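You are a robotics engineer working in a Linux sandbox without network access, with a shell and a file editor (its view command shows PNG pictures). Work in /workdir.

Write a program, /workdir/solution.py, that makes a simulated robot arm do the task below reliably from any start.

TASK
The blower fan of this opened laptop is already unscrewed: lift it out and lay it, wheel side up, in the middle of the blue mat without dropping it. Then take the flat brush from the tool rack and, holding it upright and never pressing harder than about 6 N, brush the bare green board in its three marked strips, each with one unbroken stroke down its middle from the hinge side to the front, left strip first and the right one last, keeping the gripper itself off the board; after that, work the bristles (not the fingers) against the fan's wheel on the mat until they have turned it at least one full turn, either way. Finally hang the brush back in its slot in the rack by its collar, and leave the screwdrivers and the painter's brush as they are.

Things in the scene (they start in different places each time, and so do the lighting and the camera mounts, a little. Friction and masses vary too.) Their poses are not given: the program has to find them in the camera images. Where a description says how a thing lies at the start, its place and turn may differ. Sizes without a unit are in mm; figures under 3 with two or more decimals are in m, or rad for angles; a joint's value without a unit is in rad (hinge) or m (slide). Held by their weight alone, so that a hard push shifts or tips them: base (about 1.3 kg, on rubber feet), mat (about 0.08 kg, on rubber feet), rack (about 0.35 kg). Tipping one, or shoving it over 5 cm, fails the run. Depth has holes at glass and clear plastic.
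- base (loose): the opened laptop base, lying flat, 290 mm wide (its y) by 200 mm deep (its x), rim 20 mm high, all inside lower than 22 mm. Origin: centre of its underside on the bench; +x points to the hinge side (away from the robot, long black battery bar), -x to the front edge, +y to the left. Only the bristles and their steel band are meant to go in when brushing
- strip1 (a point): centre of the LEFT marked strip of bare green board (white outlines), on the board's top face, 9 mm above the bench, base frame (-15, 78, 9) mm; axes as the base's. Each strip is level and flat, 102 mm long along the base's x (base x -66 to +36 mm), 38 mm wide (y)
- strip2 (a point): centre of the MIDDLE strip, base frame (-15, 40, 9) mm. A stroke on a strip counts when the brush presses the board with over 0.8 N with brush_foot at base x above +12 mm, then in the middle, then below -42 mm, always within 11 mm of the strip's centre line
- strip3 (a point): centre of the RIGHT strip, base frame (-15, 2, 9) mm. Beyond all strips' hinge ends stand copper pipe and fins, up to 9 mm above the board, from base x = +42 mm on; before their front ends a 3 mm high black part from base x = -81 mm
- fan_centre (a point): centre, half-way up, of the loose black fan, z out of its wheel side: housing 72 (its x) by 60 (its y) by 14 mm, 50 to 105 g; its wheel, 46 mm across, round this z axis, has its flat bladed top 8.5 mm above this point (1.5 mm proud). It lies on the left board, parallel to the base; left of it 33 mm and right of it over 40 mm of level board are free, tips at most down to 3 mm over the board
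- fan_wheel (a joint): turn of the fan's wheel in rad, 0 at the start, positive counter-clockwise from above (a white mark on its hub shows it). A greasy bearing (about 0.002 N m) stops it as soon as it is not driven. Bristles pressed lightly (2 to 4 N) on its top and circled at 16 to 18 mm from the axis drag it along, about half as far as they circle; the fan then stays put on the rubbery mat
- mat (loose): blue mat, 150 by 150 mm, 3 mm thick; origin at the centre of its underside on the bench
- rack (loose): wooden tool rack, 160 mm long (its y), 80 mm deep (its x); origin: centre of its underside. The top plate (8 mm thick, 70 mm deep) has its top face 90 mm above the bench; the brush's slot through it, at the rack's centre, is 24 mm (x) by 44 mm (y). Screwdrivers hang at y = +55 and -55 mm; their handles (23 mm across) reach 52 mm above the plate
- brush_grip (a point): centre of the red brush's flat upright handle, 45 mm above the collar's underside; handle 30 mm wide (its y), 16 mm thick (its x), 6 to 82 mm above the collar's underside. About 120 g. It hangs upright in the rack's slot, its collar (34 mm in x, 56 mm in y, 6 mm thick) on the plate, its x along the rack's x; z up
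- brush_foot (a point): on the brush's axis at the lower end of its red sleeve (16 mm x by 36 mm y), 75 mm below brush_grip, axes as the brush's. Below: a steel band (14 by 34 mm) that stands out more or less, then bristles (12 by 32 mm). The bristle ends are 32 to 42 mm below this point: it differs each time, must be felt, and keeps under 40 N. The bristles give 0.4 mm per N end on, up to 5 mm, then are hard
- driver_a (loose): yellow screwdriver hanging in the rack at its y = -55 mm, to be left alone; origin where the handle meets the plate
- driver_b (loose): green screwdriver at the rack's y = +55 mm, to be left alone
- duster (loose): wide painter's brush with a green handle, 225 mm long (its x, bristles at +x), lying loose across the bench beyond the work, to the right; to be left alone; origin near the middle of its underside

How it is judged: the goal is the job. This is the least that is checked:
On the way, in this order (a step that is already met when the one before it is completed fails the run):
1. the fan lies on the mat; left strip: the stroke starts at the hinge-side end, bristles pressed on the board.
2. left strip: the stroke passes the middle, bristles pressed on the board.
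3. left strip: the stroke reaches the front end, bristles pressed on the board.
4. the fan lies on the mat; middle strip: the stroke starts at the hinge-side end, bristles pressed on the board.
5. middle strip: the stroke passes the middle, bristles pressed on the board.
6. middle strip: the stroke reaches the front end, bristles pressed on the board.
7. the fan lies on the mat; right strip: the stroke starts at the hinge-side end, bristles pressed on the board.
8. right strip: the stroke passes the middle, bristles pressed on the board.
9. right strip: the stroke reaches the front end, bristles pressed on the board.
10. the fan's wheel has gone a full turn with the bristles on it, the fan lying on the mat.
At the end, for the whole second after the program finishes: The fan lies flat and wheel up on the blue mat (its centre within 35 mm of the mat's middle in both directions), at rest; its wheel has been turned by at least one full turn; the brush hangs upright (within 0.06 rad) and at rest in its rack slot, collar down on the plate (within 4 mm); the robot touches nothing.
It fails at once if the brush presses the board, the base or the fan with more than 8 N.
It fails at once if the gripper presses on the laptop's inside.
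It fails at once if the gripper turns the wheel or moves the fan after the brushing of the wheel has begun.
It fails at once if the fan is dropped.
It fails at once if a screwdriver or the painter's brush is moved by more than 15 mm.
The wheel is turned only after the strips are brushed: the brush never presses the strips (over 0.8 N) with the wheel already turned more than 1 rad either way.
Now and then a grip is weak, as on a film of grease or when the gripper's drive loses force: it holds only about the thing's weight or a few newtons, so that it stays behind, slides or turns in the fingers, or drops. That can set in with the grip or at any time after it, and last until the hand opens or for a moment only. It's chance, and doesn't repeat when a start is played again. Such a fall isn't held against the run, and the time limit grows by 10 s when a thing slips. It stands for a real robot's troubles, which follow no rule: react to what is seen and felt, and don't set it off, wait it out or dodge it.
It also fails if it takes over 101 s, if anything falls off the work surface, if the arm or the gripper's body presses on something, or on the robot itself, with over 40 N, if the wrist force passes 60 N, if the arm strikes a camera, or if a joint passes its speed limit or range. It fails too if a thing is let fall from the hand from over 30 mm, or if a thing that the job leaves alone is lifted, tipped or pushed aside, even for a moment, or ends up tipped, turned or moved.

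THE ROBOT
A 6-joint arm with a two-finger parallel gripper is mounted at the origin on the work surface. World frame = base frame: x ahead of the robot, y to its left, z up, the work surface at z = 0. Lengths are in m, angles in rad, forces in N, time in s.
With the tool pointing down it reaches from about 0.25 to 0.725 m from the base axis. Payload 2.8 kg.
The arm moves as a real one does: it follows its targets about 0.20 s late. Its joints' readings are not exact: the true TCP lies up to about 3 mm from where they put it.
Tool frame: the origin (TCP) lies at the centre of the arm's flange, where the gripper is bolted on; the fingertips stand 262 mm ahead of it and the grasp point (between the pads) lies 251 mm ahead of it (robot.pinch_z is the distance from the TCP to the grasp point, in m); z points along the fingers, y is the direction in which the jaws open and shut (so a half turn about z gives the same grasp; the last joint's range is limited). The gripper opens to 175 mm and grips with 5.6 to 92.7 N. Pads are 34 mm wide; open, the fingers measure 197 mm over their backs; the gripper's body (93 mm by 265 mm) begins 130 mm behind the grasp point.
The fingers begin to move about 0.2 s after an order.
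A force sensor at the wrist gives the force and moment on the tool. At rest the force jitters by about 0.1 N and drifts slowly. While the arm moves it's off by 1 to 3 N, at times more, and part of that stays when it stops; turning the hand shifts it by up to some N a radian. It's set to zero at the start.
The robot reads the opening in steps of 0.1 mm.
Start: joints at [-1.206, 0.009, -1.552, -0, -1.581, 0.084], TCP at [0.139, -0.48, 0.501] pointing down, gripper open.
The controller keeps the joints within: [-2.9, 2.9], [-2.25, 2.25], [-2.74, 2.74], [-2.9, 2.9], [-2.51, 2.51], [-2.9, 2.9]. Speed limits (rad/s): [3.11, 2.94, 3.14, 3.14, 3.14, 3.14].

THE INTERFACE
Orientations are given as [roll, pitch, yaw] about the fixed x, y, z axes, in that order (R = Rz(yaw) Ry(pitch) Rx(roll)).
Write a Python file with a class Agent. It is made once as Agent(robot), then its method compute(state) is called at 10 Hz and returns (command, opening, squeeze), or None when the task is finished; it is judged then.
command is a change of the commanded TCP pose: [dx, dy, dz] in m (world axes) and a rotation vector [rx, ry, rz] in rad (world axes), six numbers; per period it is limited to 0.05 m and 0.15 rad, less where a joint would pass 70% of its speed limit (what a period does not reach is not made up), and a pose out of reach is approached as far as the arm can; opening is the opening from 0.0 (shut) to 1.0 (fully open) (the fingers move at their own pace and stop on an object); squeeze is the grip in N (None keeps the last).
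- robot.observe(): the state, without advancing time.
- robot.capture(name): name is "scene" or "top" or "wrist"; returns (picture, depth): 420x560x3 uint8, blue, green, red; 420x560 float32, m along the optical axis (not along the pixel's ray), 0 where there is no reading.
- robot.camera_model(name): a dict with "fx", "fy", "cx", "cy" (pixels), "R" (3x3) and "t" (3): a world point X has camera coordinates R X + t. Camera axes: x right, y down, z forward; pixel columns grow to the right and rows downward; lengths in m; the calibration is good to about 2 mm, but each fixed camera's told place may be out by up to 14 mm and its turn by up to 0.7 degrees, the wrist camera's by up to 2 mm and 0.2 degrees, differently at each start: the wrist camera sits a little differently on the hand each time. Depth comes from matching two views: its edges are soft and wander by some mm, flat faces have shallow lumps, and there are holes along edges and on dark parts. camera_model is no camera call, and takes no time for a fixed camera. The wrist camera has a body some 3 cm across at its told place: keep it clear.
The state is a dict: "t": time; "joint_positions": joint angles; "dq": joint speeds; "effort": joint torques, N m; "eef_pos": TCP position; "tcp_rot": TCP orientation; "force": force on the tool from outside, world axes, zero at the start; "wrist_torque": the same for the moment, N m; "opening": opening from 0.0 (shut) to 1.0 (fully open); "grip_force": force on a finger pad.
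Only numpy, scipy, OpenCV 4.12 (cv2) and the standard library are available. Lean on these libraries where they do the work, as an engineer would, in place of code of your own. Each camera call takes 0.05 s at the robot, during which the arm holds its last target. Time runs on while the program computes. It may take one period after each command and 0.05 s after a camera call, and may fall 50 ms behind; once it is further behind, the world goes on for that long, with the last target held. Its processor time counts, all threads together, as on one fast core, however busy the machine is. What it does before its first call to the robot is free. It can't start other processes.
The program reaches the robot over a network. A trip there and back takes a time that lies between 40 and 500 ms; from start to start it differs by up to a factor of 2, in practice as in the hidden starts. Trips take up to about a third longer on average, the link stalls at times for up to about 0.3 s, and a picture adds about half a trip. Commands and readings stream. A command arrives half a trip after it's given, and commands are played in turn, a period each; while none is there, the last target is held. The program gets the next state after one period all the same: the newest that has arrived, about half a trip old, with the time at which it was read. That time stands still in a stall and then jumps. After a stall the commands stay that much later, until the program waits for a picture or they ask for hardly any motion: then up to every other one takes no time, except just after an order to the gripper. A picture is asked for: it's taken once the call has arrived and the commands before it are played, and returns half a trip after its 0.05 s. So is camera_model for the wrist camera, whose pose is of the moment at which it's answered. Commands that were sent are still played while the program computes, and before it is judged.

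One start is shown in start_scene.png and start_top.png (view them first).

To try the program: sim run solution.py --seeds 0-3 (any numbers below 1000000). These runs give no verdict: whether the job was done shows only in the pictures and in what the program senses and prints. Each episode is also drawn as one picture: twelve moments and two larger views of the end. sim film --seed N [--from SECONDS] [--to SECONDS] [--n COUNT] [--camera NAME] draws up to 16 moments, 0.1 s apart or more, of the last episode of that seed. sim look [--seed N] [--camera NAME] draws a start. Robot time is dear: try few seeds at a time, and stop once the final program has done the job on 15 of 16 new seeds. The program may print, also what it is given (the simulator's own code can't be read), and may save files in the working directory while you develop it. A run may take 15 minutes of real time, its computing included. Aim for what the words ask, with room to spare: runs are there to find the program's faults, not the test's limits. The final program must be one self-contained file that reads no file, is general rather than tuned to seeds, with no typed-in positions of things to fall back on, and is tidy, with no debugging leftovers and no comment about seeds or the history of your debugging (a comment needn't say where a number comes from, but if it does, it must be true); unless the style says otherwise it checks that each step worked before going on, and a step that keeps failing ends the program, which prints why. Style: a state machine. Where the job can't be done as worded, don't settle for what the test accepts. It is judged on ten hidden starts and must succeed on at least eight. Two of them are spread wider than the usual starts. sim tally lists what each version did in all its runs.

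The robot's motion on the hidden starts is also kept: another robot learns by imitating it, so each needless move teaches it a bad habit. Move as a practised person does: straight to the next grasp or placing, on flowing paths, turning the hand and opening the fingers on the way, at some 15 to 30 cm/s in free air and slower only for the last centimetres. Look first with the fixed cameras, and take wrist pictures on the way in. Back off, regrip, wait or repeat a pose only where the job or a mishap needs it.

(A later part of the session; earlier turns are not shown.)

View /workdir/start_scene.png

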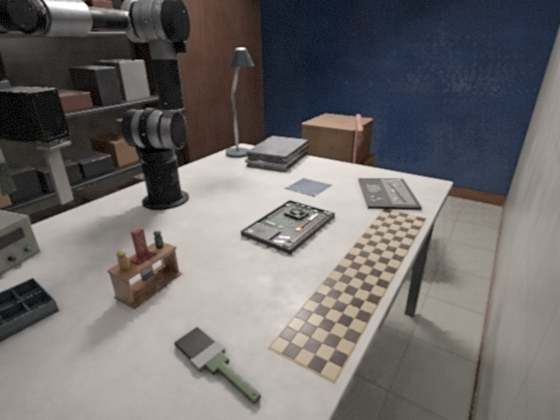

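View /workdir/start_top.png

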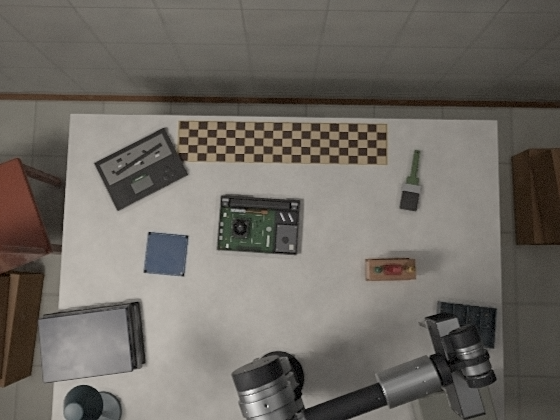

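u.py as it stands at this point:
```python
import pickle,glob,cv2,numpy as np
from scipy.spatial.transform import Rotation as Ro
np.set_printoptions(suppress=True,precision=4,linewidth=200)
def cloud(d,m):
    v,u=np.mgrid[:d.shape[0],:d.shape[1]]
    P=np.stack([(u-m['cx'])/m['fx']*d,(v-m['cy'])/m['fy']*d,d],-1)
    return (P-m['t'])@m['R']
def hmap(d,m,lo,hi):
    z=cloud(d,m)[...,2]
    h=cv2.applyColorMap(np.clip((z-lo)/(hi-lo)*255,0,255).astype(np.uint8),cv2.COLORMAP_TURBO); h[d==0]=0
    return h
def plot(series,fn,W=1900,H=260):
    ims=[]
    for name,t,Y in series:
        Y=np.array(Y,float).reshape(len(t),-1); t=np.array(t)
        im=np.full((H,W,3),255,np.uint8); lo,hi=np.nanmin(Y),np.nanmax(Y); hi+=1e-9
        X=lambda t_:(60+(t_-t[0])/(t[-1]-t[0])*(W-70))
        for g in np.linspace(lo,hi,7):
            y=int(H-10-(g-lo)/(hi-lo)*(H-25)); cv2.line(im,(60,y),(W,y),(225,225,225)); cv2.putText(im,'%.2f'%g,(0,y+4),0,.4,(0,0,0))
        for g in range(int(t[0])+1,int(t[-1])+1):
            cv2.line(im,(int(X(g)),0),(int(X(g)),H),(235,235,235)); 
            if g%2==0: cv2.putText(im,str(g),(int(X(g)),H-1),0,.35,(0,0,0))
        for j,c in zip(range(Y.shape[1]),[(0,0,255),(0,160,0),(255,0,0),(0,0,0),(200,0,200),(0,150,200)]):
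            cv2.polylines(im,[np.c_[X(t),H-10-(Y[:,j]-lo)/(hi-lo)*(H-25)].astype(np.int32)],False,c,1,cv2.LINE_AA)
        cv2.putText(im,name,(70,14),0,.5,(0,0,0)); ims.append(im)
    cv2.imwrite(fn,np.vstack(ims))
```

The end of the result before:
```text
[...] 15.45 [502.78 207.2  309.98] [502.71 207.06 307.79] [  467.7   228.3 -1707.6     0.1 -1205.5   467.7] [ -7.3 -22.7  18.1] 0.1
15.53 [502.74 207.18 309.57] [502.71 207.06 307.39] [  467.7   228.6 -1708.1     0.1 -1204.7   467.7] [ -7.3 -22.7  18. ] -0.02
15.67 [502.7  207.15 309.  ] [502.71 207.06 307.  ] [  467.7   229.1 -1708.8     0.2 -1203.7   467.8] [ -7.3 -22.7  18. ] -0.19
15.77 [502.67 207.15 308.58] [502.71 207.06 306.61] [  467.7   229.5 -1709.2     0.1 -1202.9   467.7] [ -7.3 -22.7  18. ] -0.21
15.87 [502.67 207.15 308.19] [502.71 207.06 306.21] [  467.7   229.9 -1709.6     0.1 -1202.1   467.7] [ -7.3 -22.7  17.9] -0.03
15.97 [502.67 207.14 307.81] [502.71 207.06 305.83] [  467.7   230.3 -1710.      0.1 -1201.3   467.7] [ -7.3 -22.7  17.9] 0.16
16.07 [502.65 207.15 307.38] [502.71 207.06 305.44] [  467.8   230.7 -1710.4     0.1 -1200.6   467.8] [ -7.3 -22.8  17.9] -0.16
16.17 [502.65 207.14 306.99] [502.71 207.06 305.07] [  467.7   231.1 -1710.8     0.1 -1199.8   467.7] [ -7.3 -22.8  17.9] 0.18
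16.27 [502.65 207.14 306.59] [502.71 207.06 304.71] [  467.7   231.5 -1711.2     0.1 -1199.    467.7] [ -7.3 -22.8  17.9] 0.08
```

```bash
cd /workdir; cat > v6.py <<'E'
from u import *
def ortho(img,m,c,half,res,z):
    g=np.arange(-half,half,res); X,Y=np.meshgrid(c[0]-g,c[1]-g,indexing='ij')
    P=np.stack([X,Y,np.full_like(X,z)],-1)@m['R'].T+m['t']
    return cv2.remap(img,(P[...,0]/P[...,2]*m['fx']+m['cx']).astype('f4'),(P[...,1]/P[...,2]*m['fy']+m['cy']).astype('f4'),cv2.INTER_LINEAR)
rows=[]
for f in sorted(glob.glob('d/q*.pkl')):
    pics,log=pickle.load(open(f,'rb'))
    (im,d),m,st=pics['base_lo']; P=cloud(d,m)
    k=(P[...,2]>.02)&(P[...,2]<.03)&(d>0); k[:120]=0;k[240:]=0;k[:,:200]=0;k[:,340:]=0
    c=np.median(P[k],0)
    a=[ortho(x,m,c,.06,.00025,.024) for x in (im,hmap(d,m,0,.03))]
    Rt=Ro.from_euler('xyz',st['tcp_rot']).as_matrix(); T=((P-st['eef_pos'])@Rt)[d>0]; T=T[(T[:,2]<.28)&(T[:,2]>.16)]
    for ax in ((1,2),(0,2)):
        I=np.zeros((480,480,3),np.uint8); I[np.clip((T[:,2]-.16)*4000,0,479).astype(int),np.clip(T[:,ax[0]]*4000+240,0,479).astype(int)]=255
        a.append(I)
    rows.append(np.hstack(a))
    for n in ('base_hi','base_lo','mat','rack'):
        (im,d),m,st=pics[n]; P=cloud(d,m);Rt=Ro.from_euler('xyz',st['tcp_rot']).as_matrix(); T=((P-st['eef_pos'])@Rt)[d>0]
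        T=T[(T[:,2]<.25)&(T[:,2]>.21)]
        o=[]
        for s in (1,-1):
            F=T[T[:,1]*s>0]; inner=F[abs(F[:,0])<.010]; y=np.median(inner[:,1]); 
            front=F[(F[:,1]*s>y*s+.003)&(F[:,1]*s<y*s+.007)]
            o+=[y,np.median(front[:,0])]
        print(n,np.array(o)*1e3,(o[0]+o[2])*500,(o[0]-o[2])*1e3,st['opening']*175)
cv2.imwrite('a.png',np.vstack(rows))
E
python3 v6.py
```

View /workdir/a.png

```text
base_hi [ 42.8957  16.9743 -44.19    16.8204] -0.6471170127762063 87.08573261733858 87.46098662398536
base_lo [ 42.9062  16.9195 -44.1769  16.8232] -0.635353966981448 87.08314680769591 87.46098662398536
mat [ 42.8471  16.8338 -44.2288  16.6885] -0.6908367236072368 87.07596678430784 87.46098662398536
rack [ 25.79    16.9995 -26.6049  16.5298] -0.4074469855010424 52.39486934383486 52.56002057848405
base_hi [ 44.7492  15.9665 -42.4704  16.5098] 1.139384376584774 87.21955339560996 87.46098662398536
base_lo [ 44.7534  15.9971 -42.4841  16.2623] 1.1346370789094111 87.2375723799089 87.46098662398536
mat [ 44.7886  15.995  -42.4532  16.1894] 1.1677162328304382 87.24174716282334 87.46098662398536
rack [ 27.4582  15.9858 -25.1147  16.2361] 1.1717359299872991 52.57295706624982 52.56002057848405
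```

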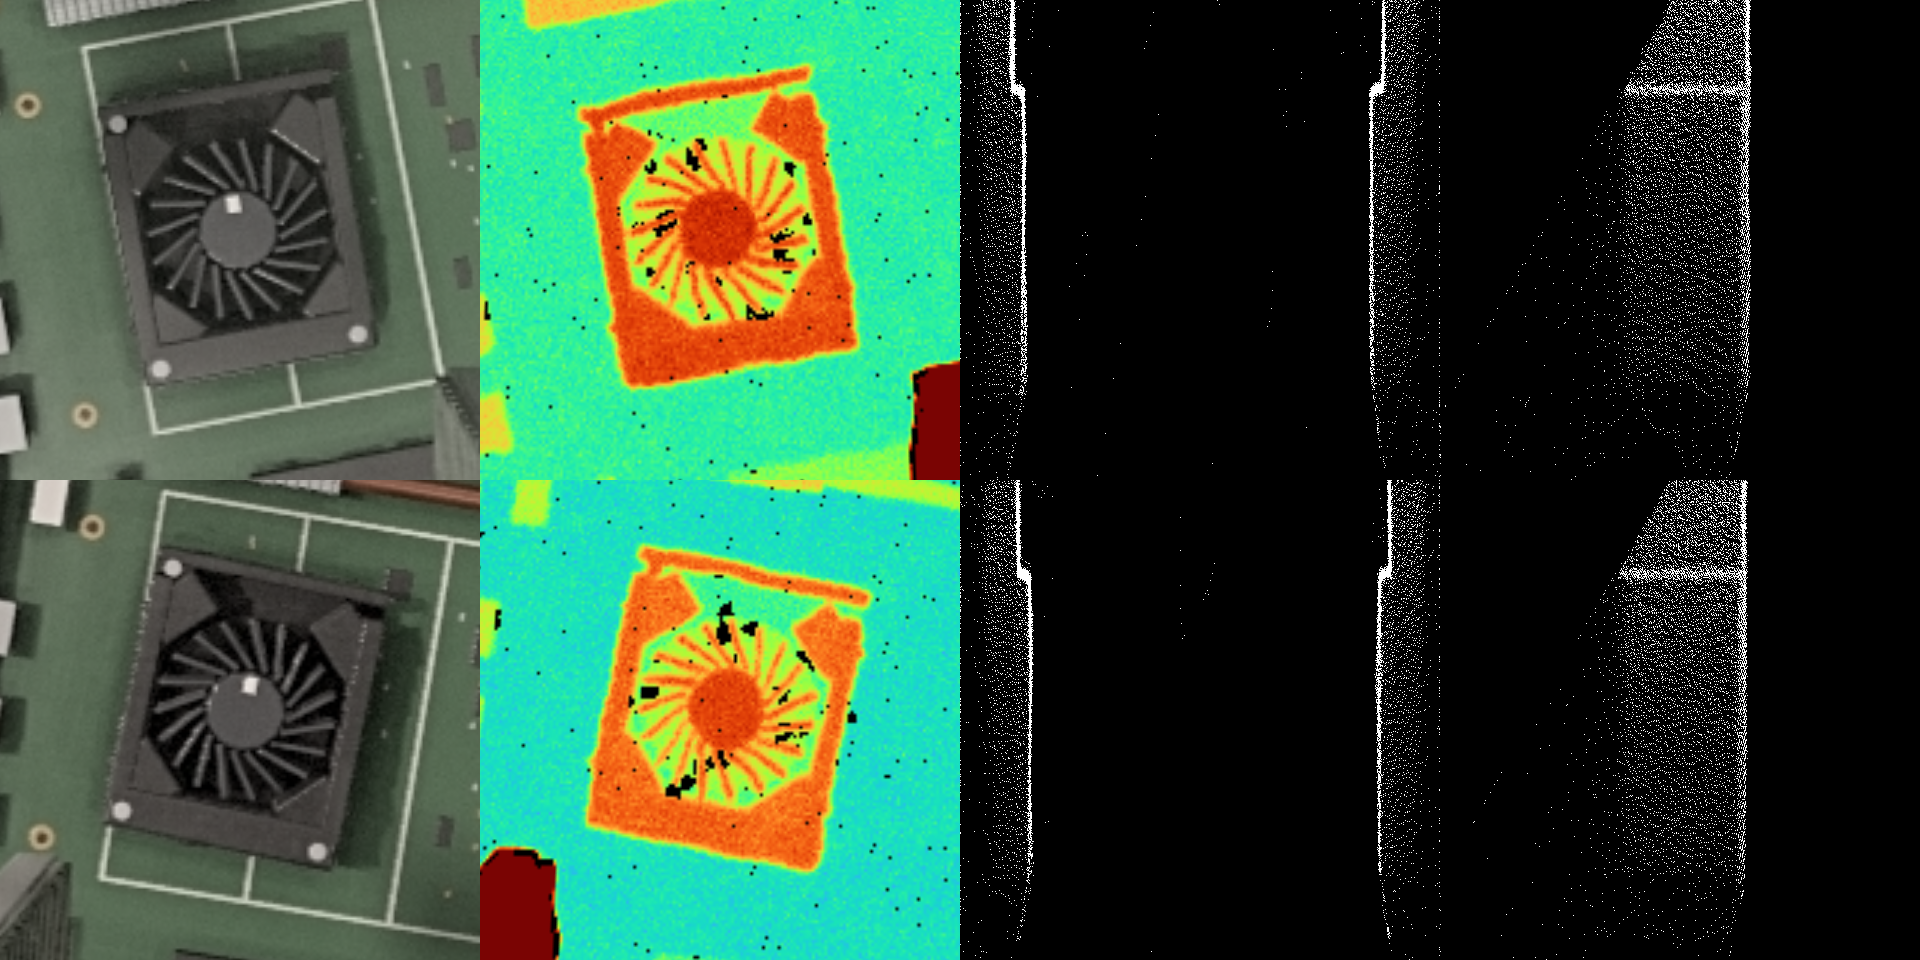

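```bash
cd /workdir; cat > solution.py <<'E'
"""Lift a laptop's fan onto the mat, brush the board and the fan's wheel, hang the brush up."""
from collections import namedtuple

import cv2
import numpy as np
from scipy.optimize import least_squares
from scipy.spatial.transform import Rotation

cv2.setNumThreads(1)

MM = 1e-3
DT = 0.1
UP = np.array([0.0, 0.0, 1.0])

# Gripper
FINGER_LENGTH = 262 * MM
FULL_OPENING = 175 * MM
PAD_WIDTH = 34 * MM
FINGER_THICKNESS = 11 * MM

# Laptop; x and y in its own frame
LAPTOP_SIZE = (200 * MM, 290 * MM)
RIM_Z = 20 * MM
BOARD_Z = 9 * MM
STRIP_X = -15 * MM
STRIP_YS = (78 * MM, 40 * MM, 2 * MM)
STRIP_SIZE = (102 * MM, 38 * MM)

# Fan and mat
FAN_SIZE = (72 * MM, 60 * MM)
FAN_HEIGHT = 14 * MM
WHEEL_TOP = 15.5 * MM
HUB_RADIUS = 9 * MM
MAT_SIZE = 150 * MM
MAT_Z = 3 * MM

# Rack and brush; the brush's heights count from its foot
PLATE_SIZE = (70 * MM, 160 * MM)
PLATE_Z = 90 * MM
DRIVER_HEIGHT = 52 * MM
HANDLE_SIZE = (16 * MM, 30 * MM)
COLLAR_SIZE = (34 * MM, 56 * MM)
COLLAR_BOTTOM = 30 * MM
COLLAR_TOP = 36 * MM
HANDLE_TOP = 112 * MM
BRISTLES_SHORTEST = 32 * MM
BRISTLES_LONGEST = 42 * MM
BRISTLE_GIVE = 0.4 * MM  # per N


def about_z(yaw):
    return Rotation.from_rotvec([0.0, 0.0, yaw])


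def wrap(angle, period=2 * np.pi):
    return (angle + period / 2) % period - period / 2


class Spot(namedtuple("Spot", "pos yaw score")):
    """A level pose found in a picture, with the quality of the fit (1 is perfect)."""

    def at(self, x=0.0, y=0.0, z=0.0):
        return self.pos + about_z(self.yaw).apply([x, y, z])


# --------------------------------------------------------------------------- vision

class View:
    """One colour and depth picture with the world point of each pixel."""

    def __init__(self, picture, depth, model):
        self.model = model
        self.R, self.t = np.asarray(model["R"]), np.asarray(model["t"])
        rows, cols = np.indices(depth.shape, dtype=np.float32)
        local = np.dstack([(cols - model["cx"]) / model["fx"] * depth,
                           (rows - model["cy"]) / model["fy"] * depth, depth])
        to_world = np.c_[self.R.T, -self.R.T @ self.t]
        self.points = cv2.transform(local.astype(np.float32), to_world)
        self.valid = depth > 0
        self.z = self.points[..., 2]
        self.picture = picture
        self.grey = cv2.cvtColor(picture, cv2.COLOR_BGR2GRAY).astype(np.float32)
        self.bench = self.valid & (abs(self.z) < 15 * MM)
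        if self.bench.any():
            self.bench &= self.grey >= np.median(self.grey[self.bench][::7])
        self.white = np.maximum(cv2.mean(picture, self.bench.astype(np.uint8))[:3], 1.0)

    def colour(self, name):
        """Mask of a colour, after balancing the white on the bench."""
        balanced = cv2.transform(cv2.GaussianBlur(self.picture, (3, 3), 0),
                                 np.diag(self.white.mean() / self.white))
        hue, sat, _ = cv2.split(cv2.cvtColor(balanced, cv2.COLOR_BGR2HSV))
        low, high, least = {"green": (45, 90, 30), "blue": (95, 125, 50), "red": (165, 185, 80)}[name]
        hue = np.where(hue < 20, hue + 180, hue)
        return (hue >= low) & (hue <= high) & (sat >= least)

    def level(self, z, tolerance):
        """+1 where the surface is at height z, -1 where it is lower, 0 where hidden or unknown."""
        rise = self.z - z
        return self.valid * np.where(rise < -tolerance, -1.0, rise < tolerance)

    def from_above(self, image, centre, half, step):
        """Resample an image on the level plane through centre; rows run along x, columns along y."""
        count = 2 * int(half / step) + 1
        corner = np.asarray(centre) - step * (count // 2) * np.array([1.0, 1.0, 0.0])
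        m = self.model
        K = np.array([[m["fx"], 0, m["cx"]], [0, m["fy"], m["cy"]], [0, 0, 1]])
        H = K @ np.c_[self.R[:, 1] * step, self.R[:, 0] * step, self.R @ corner + self.t]
        return cv2.warpPerspective(image.astype(np.float32), H, (count, count),
                                   flags=cv2.INTER_LINEAR | cv2.WARP_INVERSE_MAP)

    def inside(self, spot, size, x=0.0, y=0.0):
        """Mask of the pixels whose points lie over a rectangle given in a spot's frame."""
        c, s = np.float32(np.cos(spot.yaw)), np.float32(np.sin(spot.yaw))
        centre = spot.at(x, y).astype(np.float32)
        dx, dy = self.points[..., 0] - centre[0], self.points[..., 1] - centre[1]
        return self.valid & (abs(c * dx + s * dy) < size[0] / 2) & (abs(c * dy - s * dx) < size[1] / 2)

    def height(self, mask, near, tolerance=6 * MM):
        """Median height of the masked points that are near a given height."""
        z = self.z[mask & (abs(self.z - near) < tolerance)]
        return float(np.median(z)) if z.size > 10 else near

    def match(self, layers, radius, centre, span, yaws, step):
        """Best pose of a pattern near centre. A layer is (feature image, weight function of x, y)."""
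        n = int(radius / step)
        gx, gy = np.mgrid[-n:n + 1, -n:n + 1].astype(np.float32) * step
        maps = [self.from_above(image, centre, span + radius, step) for image, _ in layers]
        scores = []
        for yaw in yaws:
            c, s = np.cos(yaw), np.sin(yaw)
            patterns = [shape(c * gx + s * gy, c * gy - s * gx, step).astype(np.float32) for _, shape in layers]
            total = sum(cv2.matchTemplate(m, p, cv2.TM_CCORR) for m, p in zip(maps, patterns))
            scores.append(total / sum(abs(p).sum() for p in patterns))
        scores = np.array(scores)
        best = np.unravel_index(scores.argmax(), scores.shape)
        k, i, j = (best[a] + peak_offset(scores[best[:a] + (slice(None),) + best[a + 1:]], best[a])
                   for a in range(3))
        middle = scores.shape[1] // 2
        pos = np.asarray(centre) + step * np.array([i - middle, j - middle, 0.0])
        return Spot(pos, float(np.interp(k, np.arange(len(yaws)), yaws)), float(scores[best]))


def peak_offset(values, i):
    """Sub-sample position of the peak at index i, from a parabola through its neighbours."""
    if not 0 < i < len(values) - 1:
        return 0.0
    a, b, c = values[i - 1:i + 2]
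    return 0.5 * (a - c) / min(a - 2 * b + c, -1e-9)


def box(x, y, size, step, grow=0.0):
    """1 inside a centred rectangle and 0 outside, with an edge one sample wide."""
    outside = np.maximum(abs(x) - size[0] / 2, abs(y) - size[1] / 2) - grow
    return np.clip(0.5 - outside / step, 0, 1)


def outline(size, band):
    """Pattern that is +1 in a band inside a rectangle's edge and -1 in a band outside it."""
    return lambda x, y, step: (2 * box(x, y, size, step) - box(x, y, size, step, band)
                               - box(x, y, size, step, -band))


def fan_pattern(x, y, step):
    hub = np.clip(0.5 - (np.hypot(x, y) - HUB_RADIUS) / step, 0, 1)
    return outline(FAN_SIZE, 3 * MM)(x, y, step) + hub


def strips_pattern(x, y, step):
    """The strips' white outlines, about the middle strip's centre."""
    lines = [box(x, y - dy, STRIP_SIZE, step, MM) - box(x, y - dy, STRIP_SIZE, step, -MM)
             for dy in np.subtract(STRIP_YS, STRIP_YS[1])]
    return np.max(lines, axis=0)


def signed(mask):
    return 2.0 * mask - 1.0


def fan_out(middle, half, step):
    return middle + np.arange(-half, half + step / 2, step)


def largest_blob(view, mask):
    """World points of the largest patch of a mask within the arm's reach."""
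    reach = np.hypot(view.points[..., 0], view.points[..., 1])
    mask = mask & view.valid & (reach > 0.22) & (reach < 0.80) & (view.points[..., 0] > 0.15) & (view.z > -0.05)
    joined = cv2.dilate(mask.astype(np.uint8), np.ones((3, 3), np.uint8))
    count, labels = cv2.connectedComponents(joined)
    if count < 2:
        return None
    return view.points[mask & (labels == np.bincount(labels[mask]).argmax())].astype(float)


def survey(view):
    """Rough poses of the laptop, the mat and the rack in the top picture, or None."""
    flat = view.z < 0.06
    green = view.colour("green") & flat
    blue = view.colour("blue") & flat
    blobs = [largest_blob(view, m) for m in (green, blue, view.colour("red") & ~flat & (view.z < 0.22))]
    if any(b is None for b in blobs):
        return None
    board, mat, brush = (np.median(b, axis=0) for b in blobs)
    floor = mat[2] - MAT_Z
    dark = view.grey < 0.6 * view.white.mean()

    def board_side(x, y, step):
        return 0.5 * box(x - STRIP_X, y - 45 * MM, (130 * MM, 180 * MM), step)

    laptop = view.match([(signed(dark), outline(LAPTOP_SIZE, 10 * MM)), (green, board_side)], 0.19,
                        [*board[:2], board[2]], 0.11, fan_out(0, 0.8, 0.05), 4 * MM)
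    mat = view.match([(signed(blue), outline((MAT_SIZE, MAT_SIZE), 15 * MM))], 0.13,
                     mat, 0.04, fan_out(0, 0.8, 0.1), 4 * MM)
    rack = view.match([(signed(view.z > floor + 0.05) * view.valid, outline(PLATE_SIZE, 15 * MM))], 0.11,
                      [*brush[:2], floor + PLATE_Z], 0.03, fan_out(0, 1.5, 0.075), 4 * MM)
    return laptop, mat, rack


def find_strips(view, guess):
    """Pose of the middle strip's centre, from the white outlines."""
    z = view.height(view.colour("green") & view.valid, BOARD_Z)
    lines = cv2.morphologyEx(view.grey, cv2.MORPH_TOPHAT, np.ones((5, 5), np.uint8))
    on_board = abs(view.z - z) < 3 * MM
    feature = np.clip(lines / (0.2 * view.white.mean()), 0, 1.5) * on_board
    rough = view.match([(feature, strips_pattern)], 80 * MM, [*guess.pos[:2], z], 50 * MM,
                       fan_out(guess.yaw, 0.09, 0.03), MM)
    return view.match([(feature, strips_pattern)], 80 * MM, rough.pos, 3 * MM, fan_out(rough.yaw, 0.02, 0.01), MM)


def find_fan(view, centre, span, yaws):
    """Pose of the centre of the fan's top face, looked for at the height of centre."""
    layers = [(view.level(centre[2], 5 * MM), fan_pattern)]
    rough = view.match(layers, 52 * MM, centre, span, yaws, 1.5 * MM)
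    z = view.height(view.inside(rough, FAN_SIZE), centre[2], 3 * MM)
    return view.match(layers, 52 * MM, [*rough.pos[:2], z], 3 * MM, fan_out(rough.yaw, 0.06, 0.02), 0.7 * MM)


def find_mat(view, guess):
    blue = view.colour("blue") & view.valid
    z = view.height(blue, MAT_Z)
    feature = signed(blue) * (abs(view.z - z) < 8 * MM)
    return view.match([(feature, outline((MAT_SIZE, MAT_SIZE), 10 * MM))], 0.122, [*guess.pos[:2], z],
                      40 * MM, fan_out(guess.yaw, 0.1, 0.05), 2 * MM)


def find_rack(view, guess):
    """Pose of the slot's centre on the plate's top face."""
    z = view.height(view.inside(guess, PLATE_SIZE), PLATE_Z, 5 * MM)
    layers = [(view.level(z, 15 * MM), outline(PLATE_SIZE, 6 * MM))]
    rough = view.match(layers, 97 * MM, [*guess.pos[:2], z], 40 * MM, fan_out(guess.yaw, 0.15, 0.05), 2 * MM)
    return view.match(layers, 97 * MM, rough.pos, 4 * MM, fan_out(rough.yaw, 0.03, 0.015), MM)


def find_hanging_brush(view, rack):
    """Pose of the foot of the brush that hangs in the rack, from its handle's top."""
    top = rack.pos + (HANDLE_TOP - COLLAR_BOTTOM) * UP
    top[2] = view.height(view.inside(rack, COLLAR_SIZE), top[2], 4 * MM)
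    handle = view.match([(view.level(top[2], 5 * MM), outline(HANDLE_SIZE, 4 * MM))], 24 * MM, top,
                        12 * MM, [rack.yaw], 0.5 * MM)
    return handle._replace(pos=handle.pos - HANDLE_TOP * UP)


def find_mark(view, wheel):
    """Direction of the hub's white mark from the wheel's axis, or None."""
    step = 0.3 * MM
    grey = view.from_above(view.grey, wheel, HUB_RADIUS, step)
    seen = view.from_above(view.z < wheel[2] + 5 * MM, wheel, HUB_RADIUS, step) > 0.9
    x, y = (np.indices(grey.shape) - grey.shape[0] // 2) * step
    hub = seen & (np.hypot(x, y) < HUB_RADIUS)
    if hub.sum() < 100:
        return None
    dull, bright = np.median(grey[hub]), grey[hub].max()
    mark = hub & (grey > (dull + bright) / 2)
    if bright - dull < 0.2 * view.white.mean():
        return None
    return float(np.arctan2(y[mark].mean(), x[mark].mean()))


def finger_offset(points, opening):
    """Where the fingers appear against where they are, from points in the tool's frame."""
    points = points[(points[:, 2] > FINGER_LENGTH - 50 * MM) & (points[:, 2] < FINGER_LENGTH - 12 * MM)]
    offsets = []
    for side in (1, -1):
        x, y = points[:, 0], side * points[:, 1] - opening / 2
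        pad = (abs(x) < 10 * MM) & (abs(y) < 6 * MM)
        if pad.sum() < 20:
            return np.zeros(3)
        dy = np.median(y[pad])
        front = (y > dy + 3 * MM) & (y < dy + 7 * MM) & (abs(x - PAD_WIDTH / 2) < 6 * MM)
        if front.sum() < 20:
            return np.zeros(3)
        offsets.append([np.median(x[front]) - PAD_WIDTH / 2, side * dy, 0.0])
    return np.mean(offsets, axis=0)
E
cat > t1.py <<'E'
from u import *
import solution as S, time
for f in sorted(glob.glob('d/p*.pkl')):
    o=pickle.load(open(f,'rb')); (im,d),m=o['top']; t=time.time(); r=S.survey(S.View(im,d,m)); print(time.time()-t,*r,sep='\n  ')
for f in sorted(glob.glob('d/q*.pkl')):
    pics,log=pickle.load(open(f,'rb'))
    V=lambda n:S.View(*pics[n][0],pics[n][1])
    lap,mat,rack=S.survey(V('top'))
    g=lap._replace(pos=lap.at(S.STRIP_X,S.STRIP_YS[1])); print('guess',g)
    for n in ('base_hi','base_lo','base_lo2'):
        t=time.time();v=V(n); t1=time.time();s=S.find_strips(v,g); t2=time.time(); fan=S.find_fan(v,s.at(0,.03,.014),.04,S.fan_out(s.yaw,.1,.05)); print(t1-t,t2-t1,time.time()-t2,s,fan,S.about_z(-s.yaw).apply(fan.pos-s.pos),S.find_mark(v,fan.at(z=.0015)),sep='\n   ')
    print(mat,S.find_mat(V('mat'),mat))
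    for n in ('rack','rack0'):
        r=S.find_rack(V(n),rack); print(rack,r,S.find_hanging_brush(V(n),r),sep='\n   ')
L=[]
from scipy.optimize import least_squares
for f in sorted(glob.glob('d/q*.pkl')):
    pics,log=pickle.load(open(f,'rb')); L+=log
Q=np.array([l[0]['joint_positions'] for l in L]);P=np.array([l[0]['eef_pos'] for l in L])
q=Q[:,1];p=Q[:,1]-Q[:,2]
A=np.c_[np.sin(q),np.cos(q),np.sin(p),np.cos(p),np.ones(len(q))]
for y in (np.hypot(P[:,0],P[:,1]),P[:,2]):
    c=np.linalg.lstsq(A,y,rcond=None)[0];print(c,(A@c-y).std())
E
python3 t1.py
```

```text
0.12691187858581543
  Spot(pos=array([ 0.4319, -0.0084,  0.0134]), yaw=0.024959315359593125, score=0.6976258158683777)
  Spot(pos=array([ 0.5493, -0.2954,  0.0084]), yaw=0.00867131873965241, score=0.8616673350334167)
  Spot(pos=array([0.5581, 0.3408, 0.0954]), yaw=0.25337739363312617, score=0.867694079875946)
0.10860109329223633
  Spot(pos=array([0.5551, 0.1585, 0.0023]), yaw=0.18201846927404486, score=0.7281567454338074)
  Spot(pos=array([ 0.4177,  0.4063, -0.0023]), yaw=0.03088737130165077, score=0.7592456936836243)
  Spot(pos=array([ 0.4598, -0.2927,  0.0847]), yaw=-0.051372338086367514, score=0.8934334516525269)
0.1104726791381836
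  Spot(pos=array([ 0.5622, -0.035 ,  0.0173]), yaw=-0.16437116861343332, score=0.7299287915229797)
  Spot(pos=array([ 0.4873, -0.3763,  0.0098]), yaw=-0.2099599681794645, score=0.7862814664840698)
  Spot(pos=array([0.489 , 0.4153, 0.0968]), yaw=0.07072474937885907, score=0.8705713152885437)
0.10520052909851074
  Spot(pos=array([ 0.5512, -0.066 ,  0.0173]), yaw=-0.2007632754277433, score=0.7113890647888184)
  Spot(pos=array([ 0.5303, -0.3813,  0.0086]), yaw=-0.3095035299658777, score=0.7960140109062195)
  Spot(pos=array([0.4476, 0.3122, 0.0956]), yaw=-0.2086057752370842, score=0.9066693186759949)
guess Spot(pos=array([0.5331, 0.1952, 0.0023]), yaw=0.18201846927404486, score=0.7281567454338074)
0.006742000579833984
   0.02739572525024414
   0.01573657989501953
   Spot(pos=array([0.5404, 0.1763, 0.0115]), yaw=0.18420415420085276, score=0.8957568407058716)
   Spot(pos=array([0.5354, 0.2008, 0.0251]), yaw=0.18427761372178877, score=0.8396763205528259)
   [-0.0005  0.025   0.0136]
   0.2901631781781887
0.0047953128814697266
   0.027284622192382812
   0.016350507736206055
   Spot(pos=array([0.5407, 0.1761, 0.0109]), yaw=0.1831212724093356, score=0.8532848954200745)
   Spot(pos=array([0.5357, 0.201 , 0.0246]), yaw=0.17171998851932668, score=0.8631307482719421)
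   [-0.0004  0.0254  0.0137]
   0.21991016939384228
0.005047798156738281
   0.02788686752319336
   0.015244007110595703
   Spot(pos=array([0.541 , 0.1758, 0.0108]), yaw=0.1827593617443935, score=0.7848684787750244)
   Spot(pos=array([0.5362, 0.2009, 0.0246]), yaw=0.17140114280628124, score=0.877476155757904)
   [-0.0002  0.0255  0.0138]
   0.2132524396501038
Spot(pos=array([ 0.4177,  0.4063, -0.0023]), yaw=0.03088737130165077, score=0.7592456936836243) Spot(pos=array([0.4248, 0.3848, 0.0053]), yaw=0.057301406562328114, score=0.4567326605319977)
Spot(pos=array([ 0.4598, -0.2927,  0.0847]), yaw=-0.051372338086367514, score=0.8934334516525269)
   Spot(pos=array([ 0.4718, -0.3162,  0.0921]), yaw=-0.025406112074852827, score=0.8018552660942078)
   Spot(pos=array([ 0.4708, -0.3173,  0.0616]), yaw=-0.025406112074852827, score=0.7796328067779541)
Spot(pos=array([ 0.4598, -0.2927,  0.0847]), yaw=-0.051372338086367514, score=0.8934334516525269)
   Spot(pos=array([ 0.4718, -0.3163,  0.092 ]), yaw=-0.021821513469331807, score=0.8069635033607483)
   Spot(pos=array([ 0.4723, -0.3155,  0.0614]), yaw=-0.021821513469331807, score=0.7128634452819824)
guess Spot(pos=array([0.5539, 0.007 , 0.0173]), yaw=-0.16437116861343332, score=0.7299287915229797)
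0.002499103546142578
   0.026747703552246094
   0.015032768249511719
   Spot(pos=array([0.5446, 0.0046, 0.01  ]), yaw=-0.16169134132564014, score=0.92498779296875)
   Spot(pos=array([0.5496, 0.0303, 0.0235]), yaw=-0.20606884084641883, score=0.8638622164726257)
   [0.0008 0.0262 0.0135]
   -0.16341116752798612
0.0015282630920410156
   0.02750110626220703
   0.01517033576965332
   Spot(pos=array([0.5446, 0.0044, 0.0097]), yaw=-0.1621188700571651, score=0.8528590202331543)
   Spot(pos=array([0.5496, 0.03  , 0.0233]), yaw=-0.20031097818165963, score=0.8805252313613892)
   [0.0008 0.0261 0.0136]
   -0.1592787497768841
0.0016667842864990234
   0.02695751190185547
   0.015013694763183594
   Spot(pos=array([0.5448, 0.0041, 0.0097]), yaw=-0.1621358018554742, score=0.758722186088562)
   Spot(pos=array([0.55  , 0.0299, 0.0234]), yaw=-0.20608911180868691, score=0.8626416325569153)
   [0.001  0.0262 0.0137]
   -0.1624009392728026
Spot(pos=array([ 0.4873, -0.3763,  0.0098]), yaw=-0.2099599681794645, score=0.7862814664840698) Spot(pos=array([ 0.4802, -0.3816,  0.004 ]), yaw=-0.20839296318590655, score=0.6382163166999817)
Spot(pos=array([0.489 , 0.4153, 0.0968]), yaw=0.07072474937885907, score=0.8705713152885437)
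   Spot(pos=array([0.4801, 0.4147, 0.0905]), yaw=0.08217151243239552, score=0.820035457611084)
   Spot(pos=array([0.4801, 0.4154, 0.0602]), yaw=0.08217151243239552, score=0.8174883723258972)
Spot(pos=array([0.489 , 0.4153, 0.0968]), yaw=0.07072474937885907, score=0.8705713152885437)
   Spot(pos=array([0.4786, 0.414 , 0.0906]), yaw=0.07915734570473343, score=0.6874022483825684)
   Spot(pos=array([0.4796, 0.4141, 0.0602]), yaw=0.07915734570473343, score=0.8429572582244873)
[ 0.3492 -0.0033  0.497  -0.0008  0.0033] 0.00022222792125791888
[ 0.      0.3514 -0.0005  0.4954  0.145 ] 7.431001391851576e-06
```

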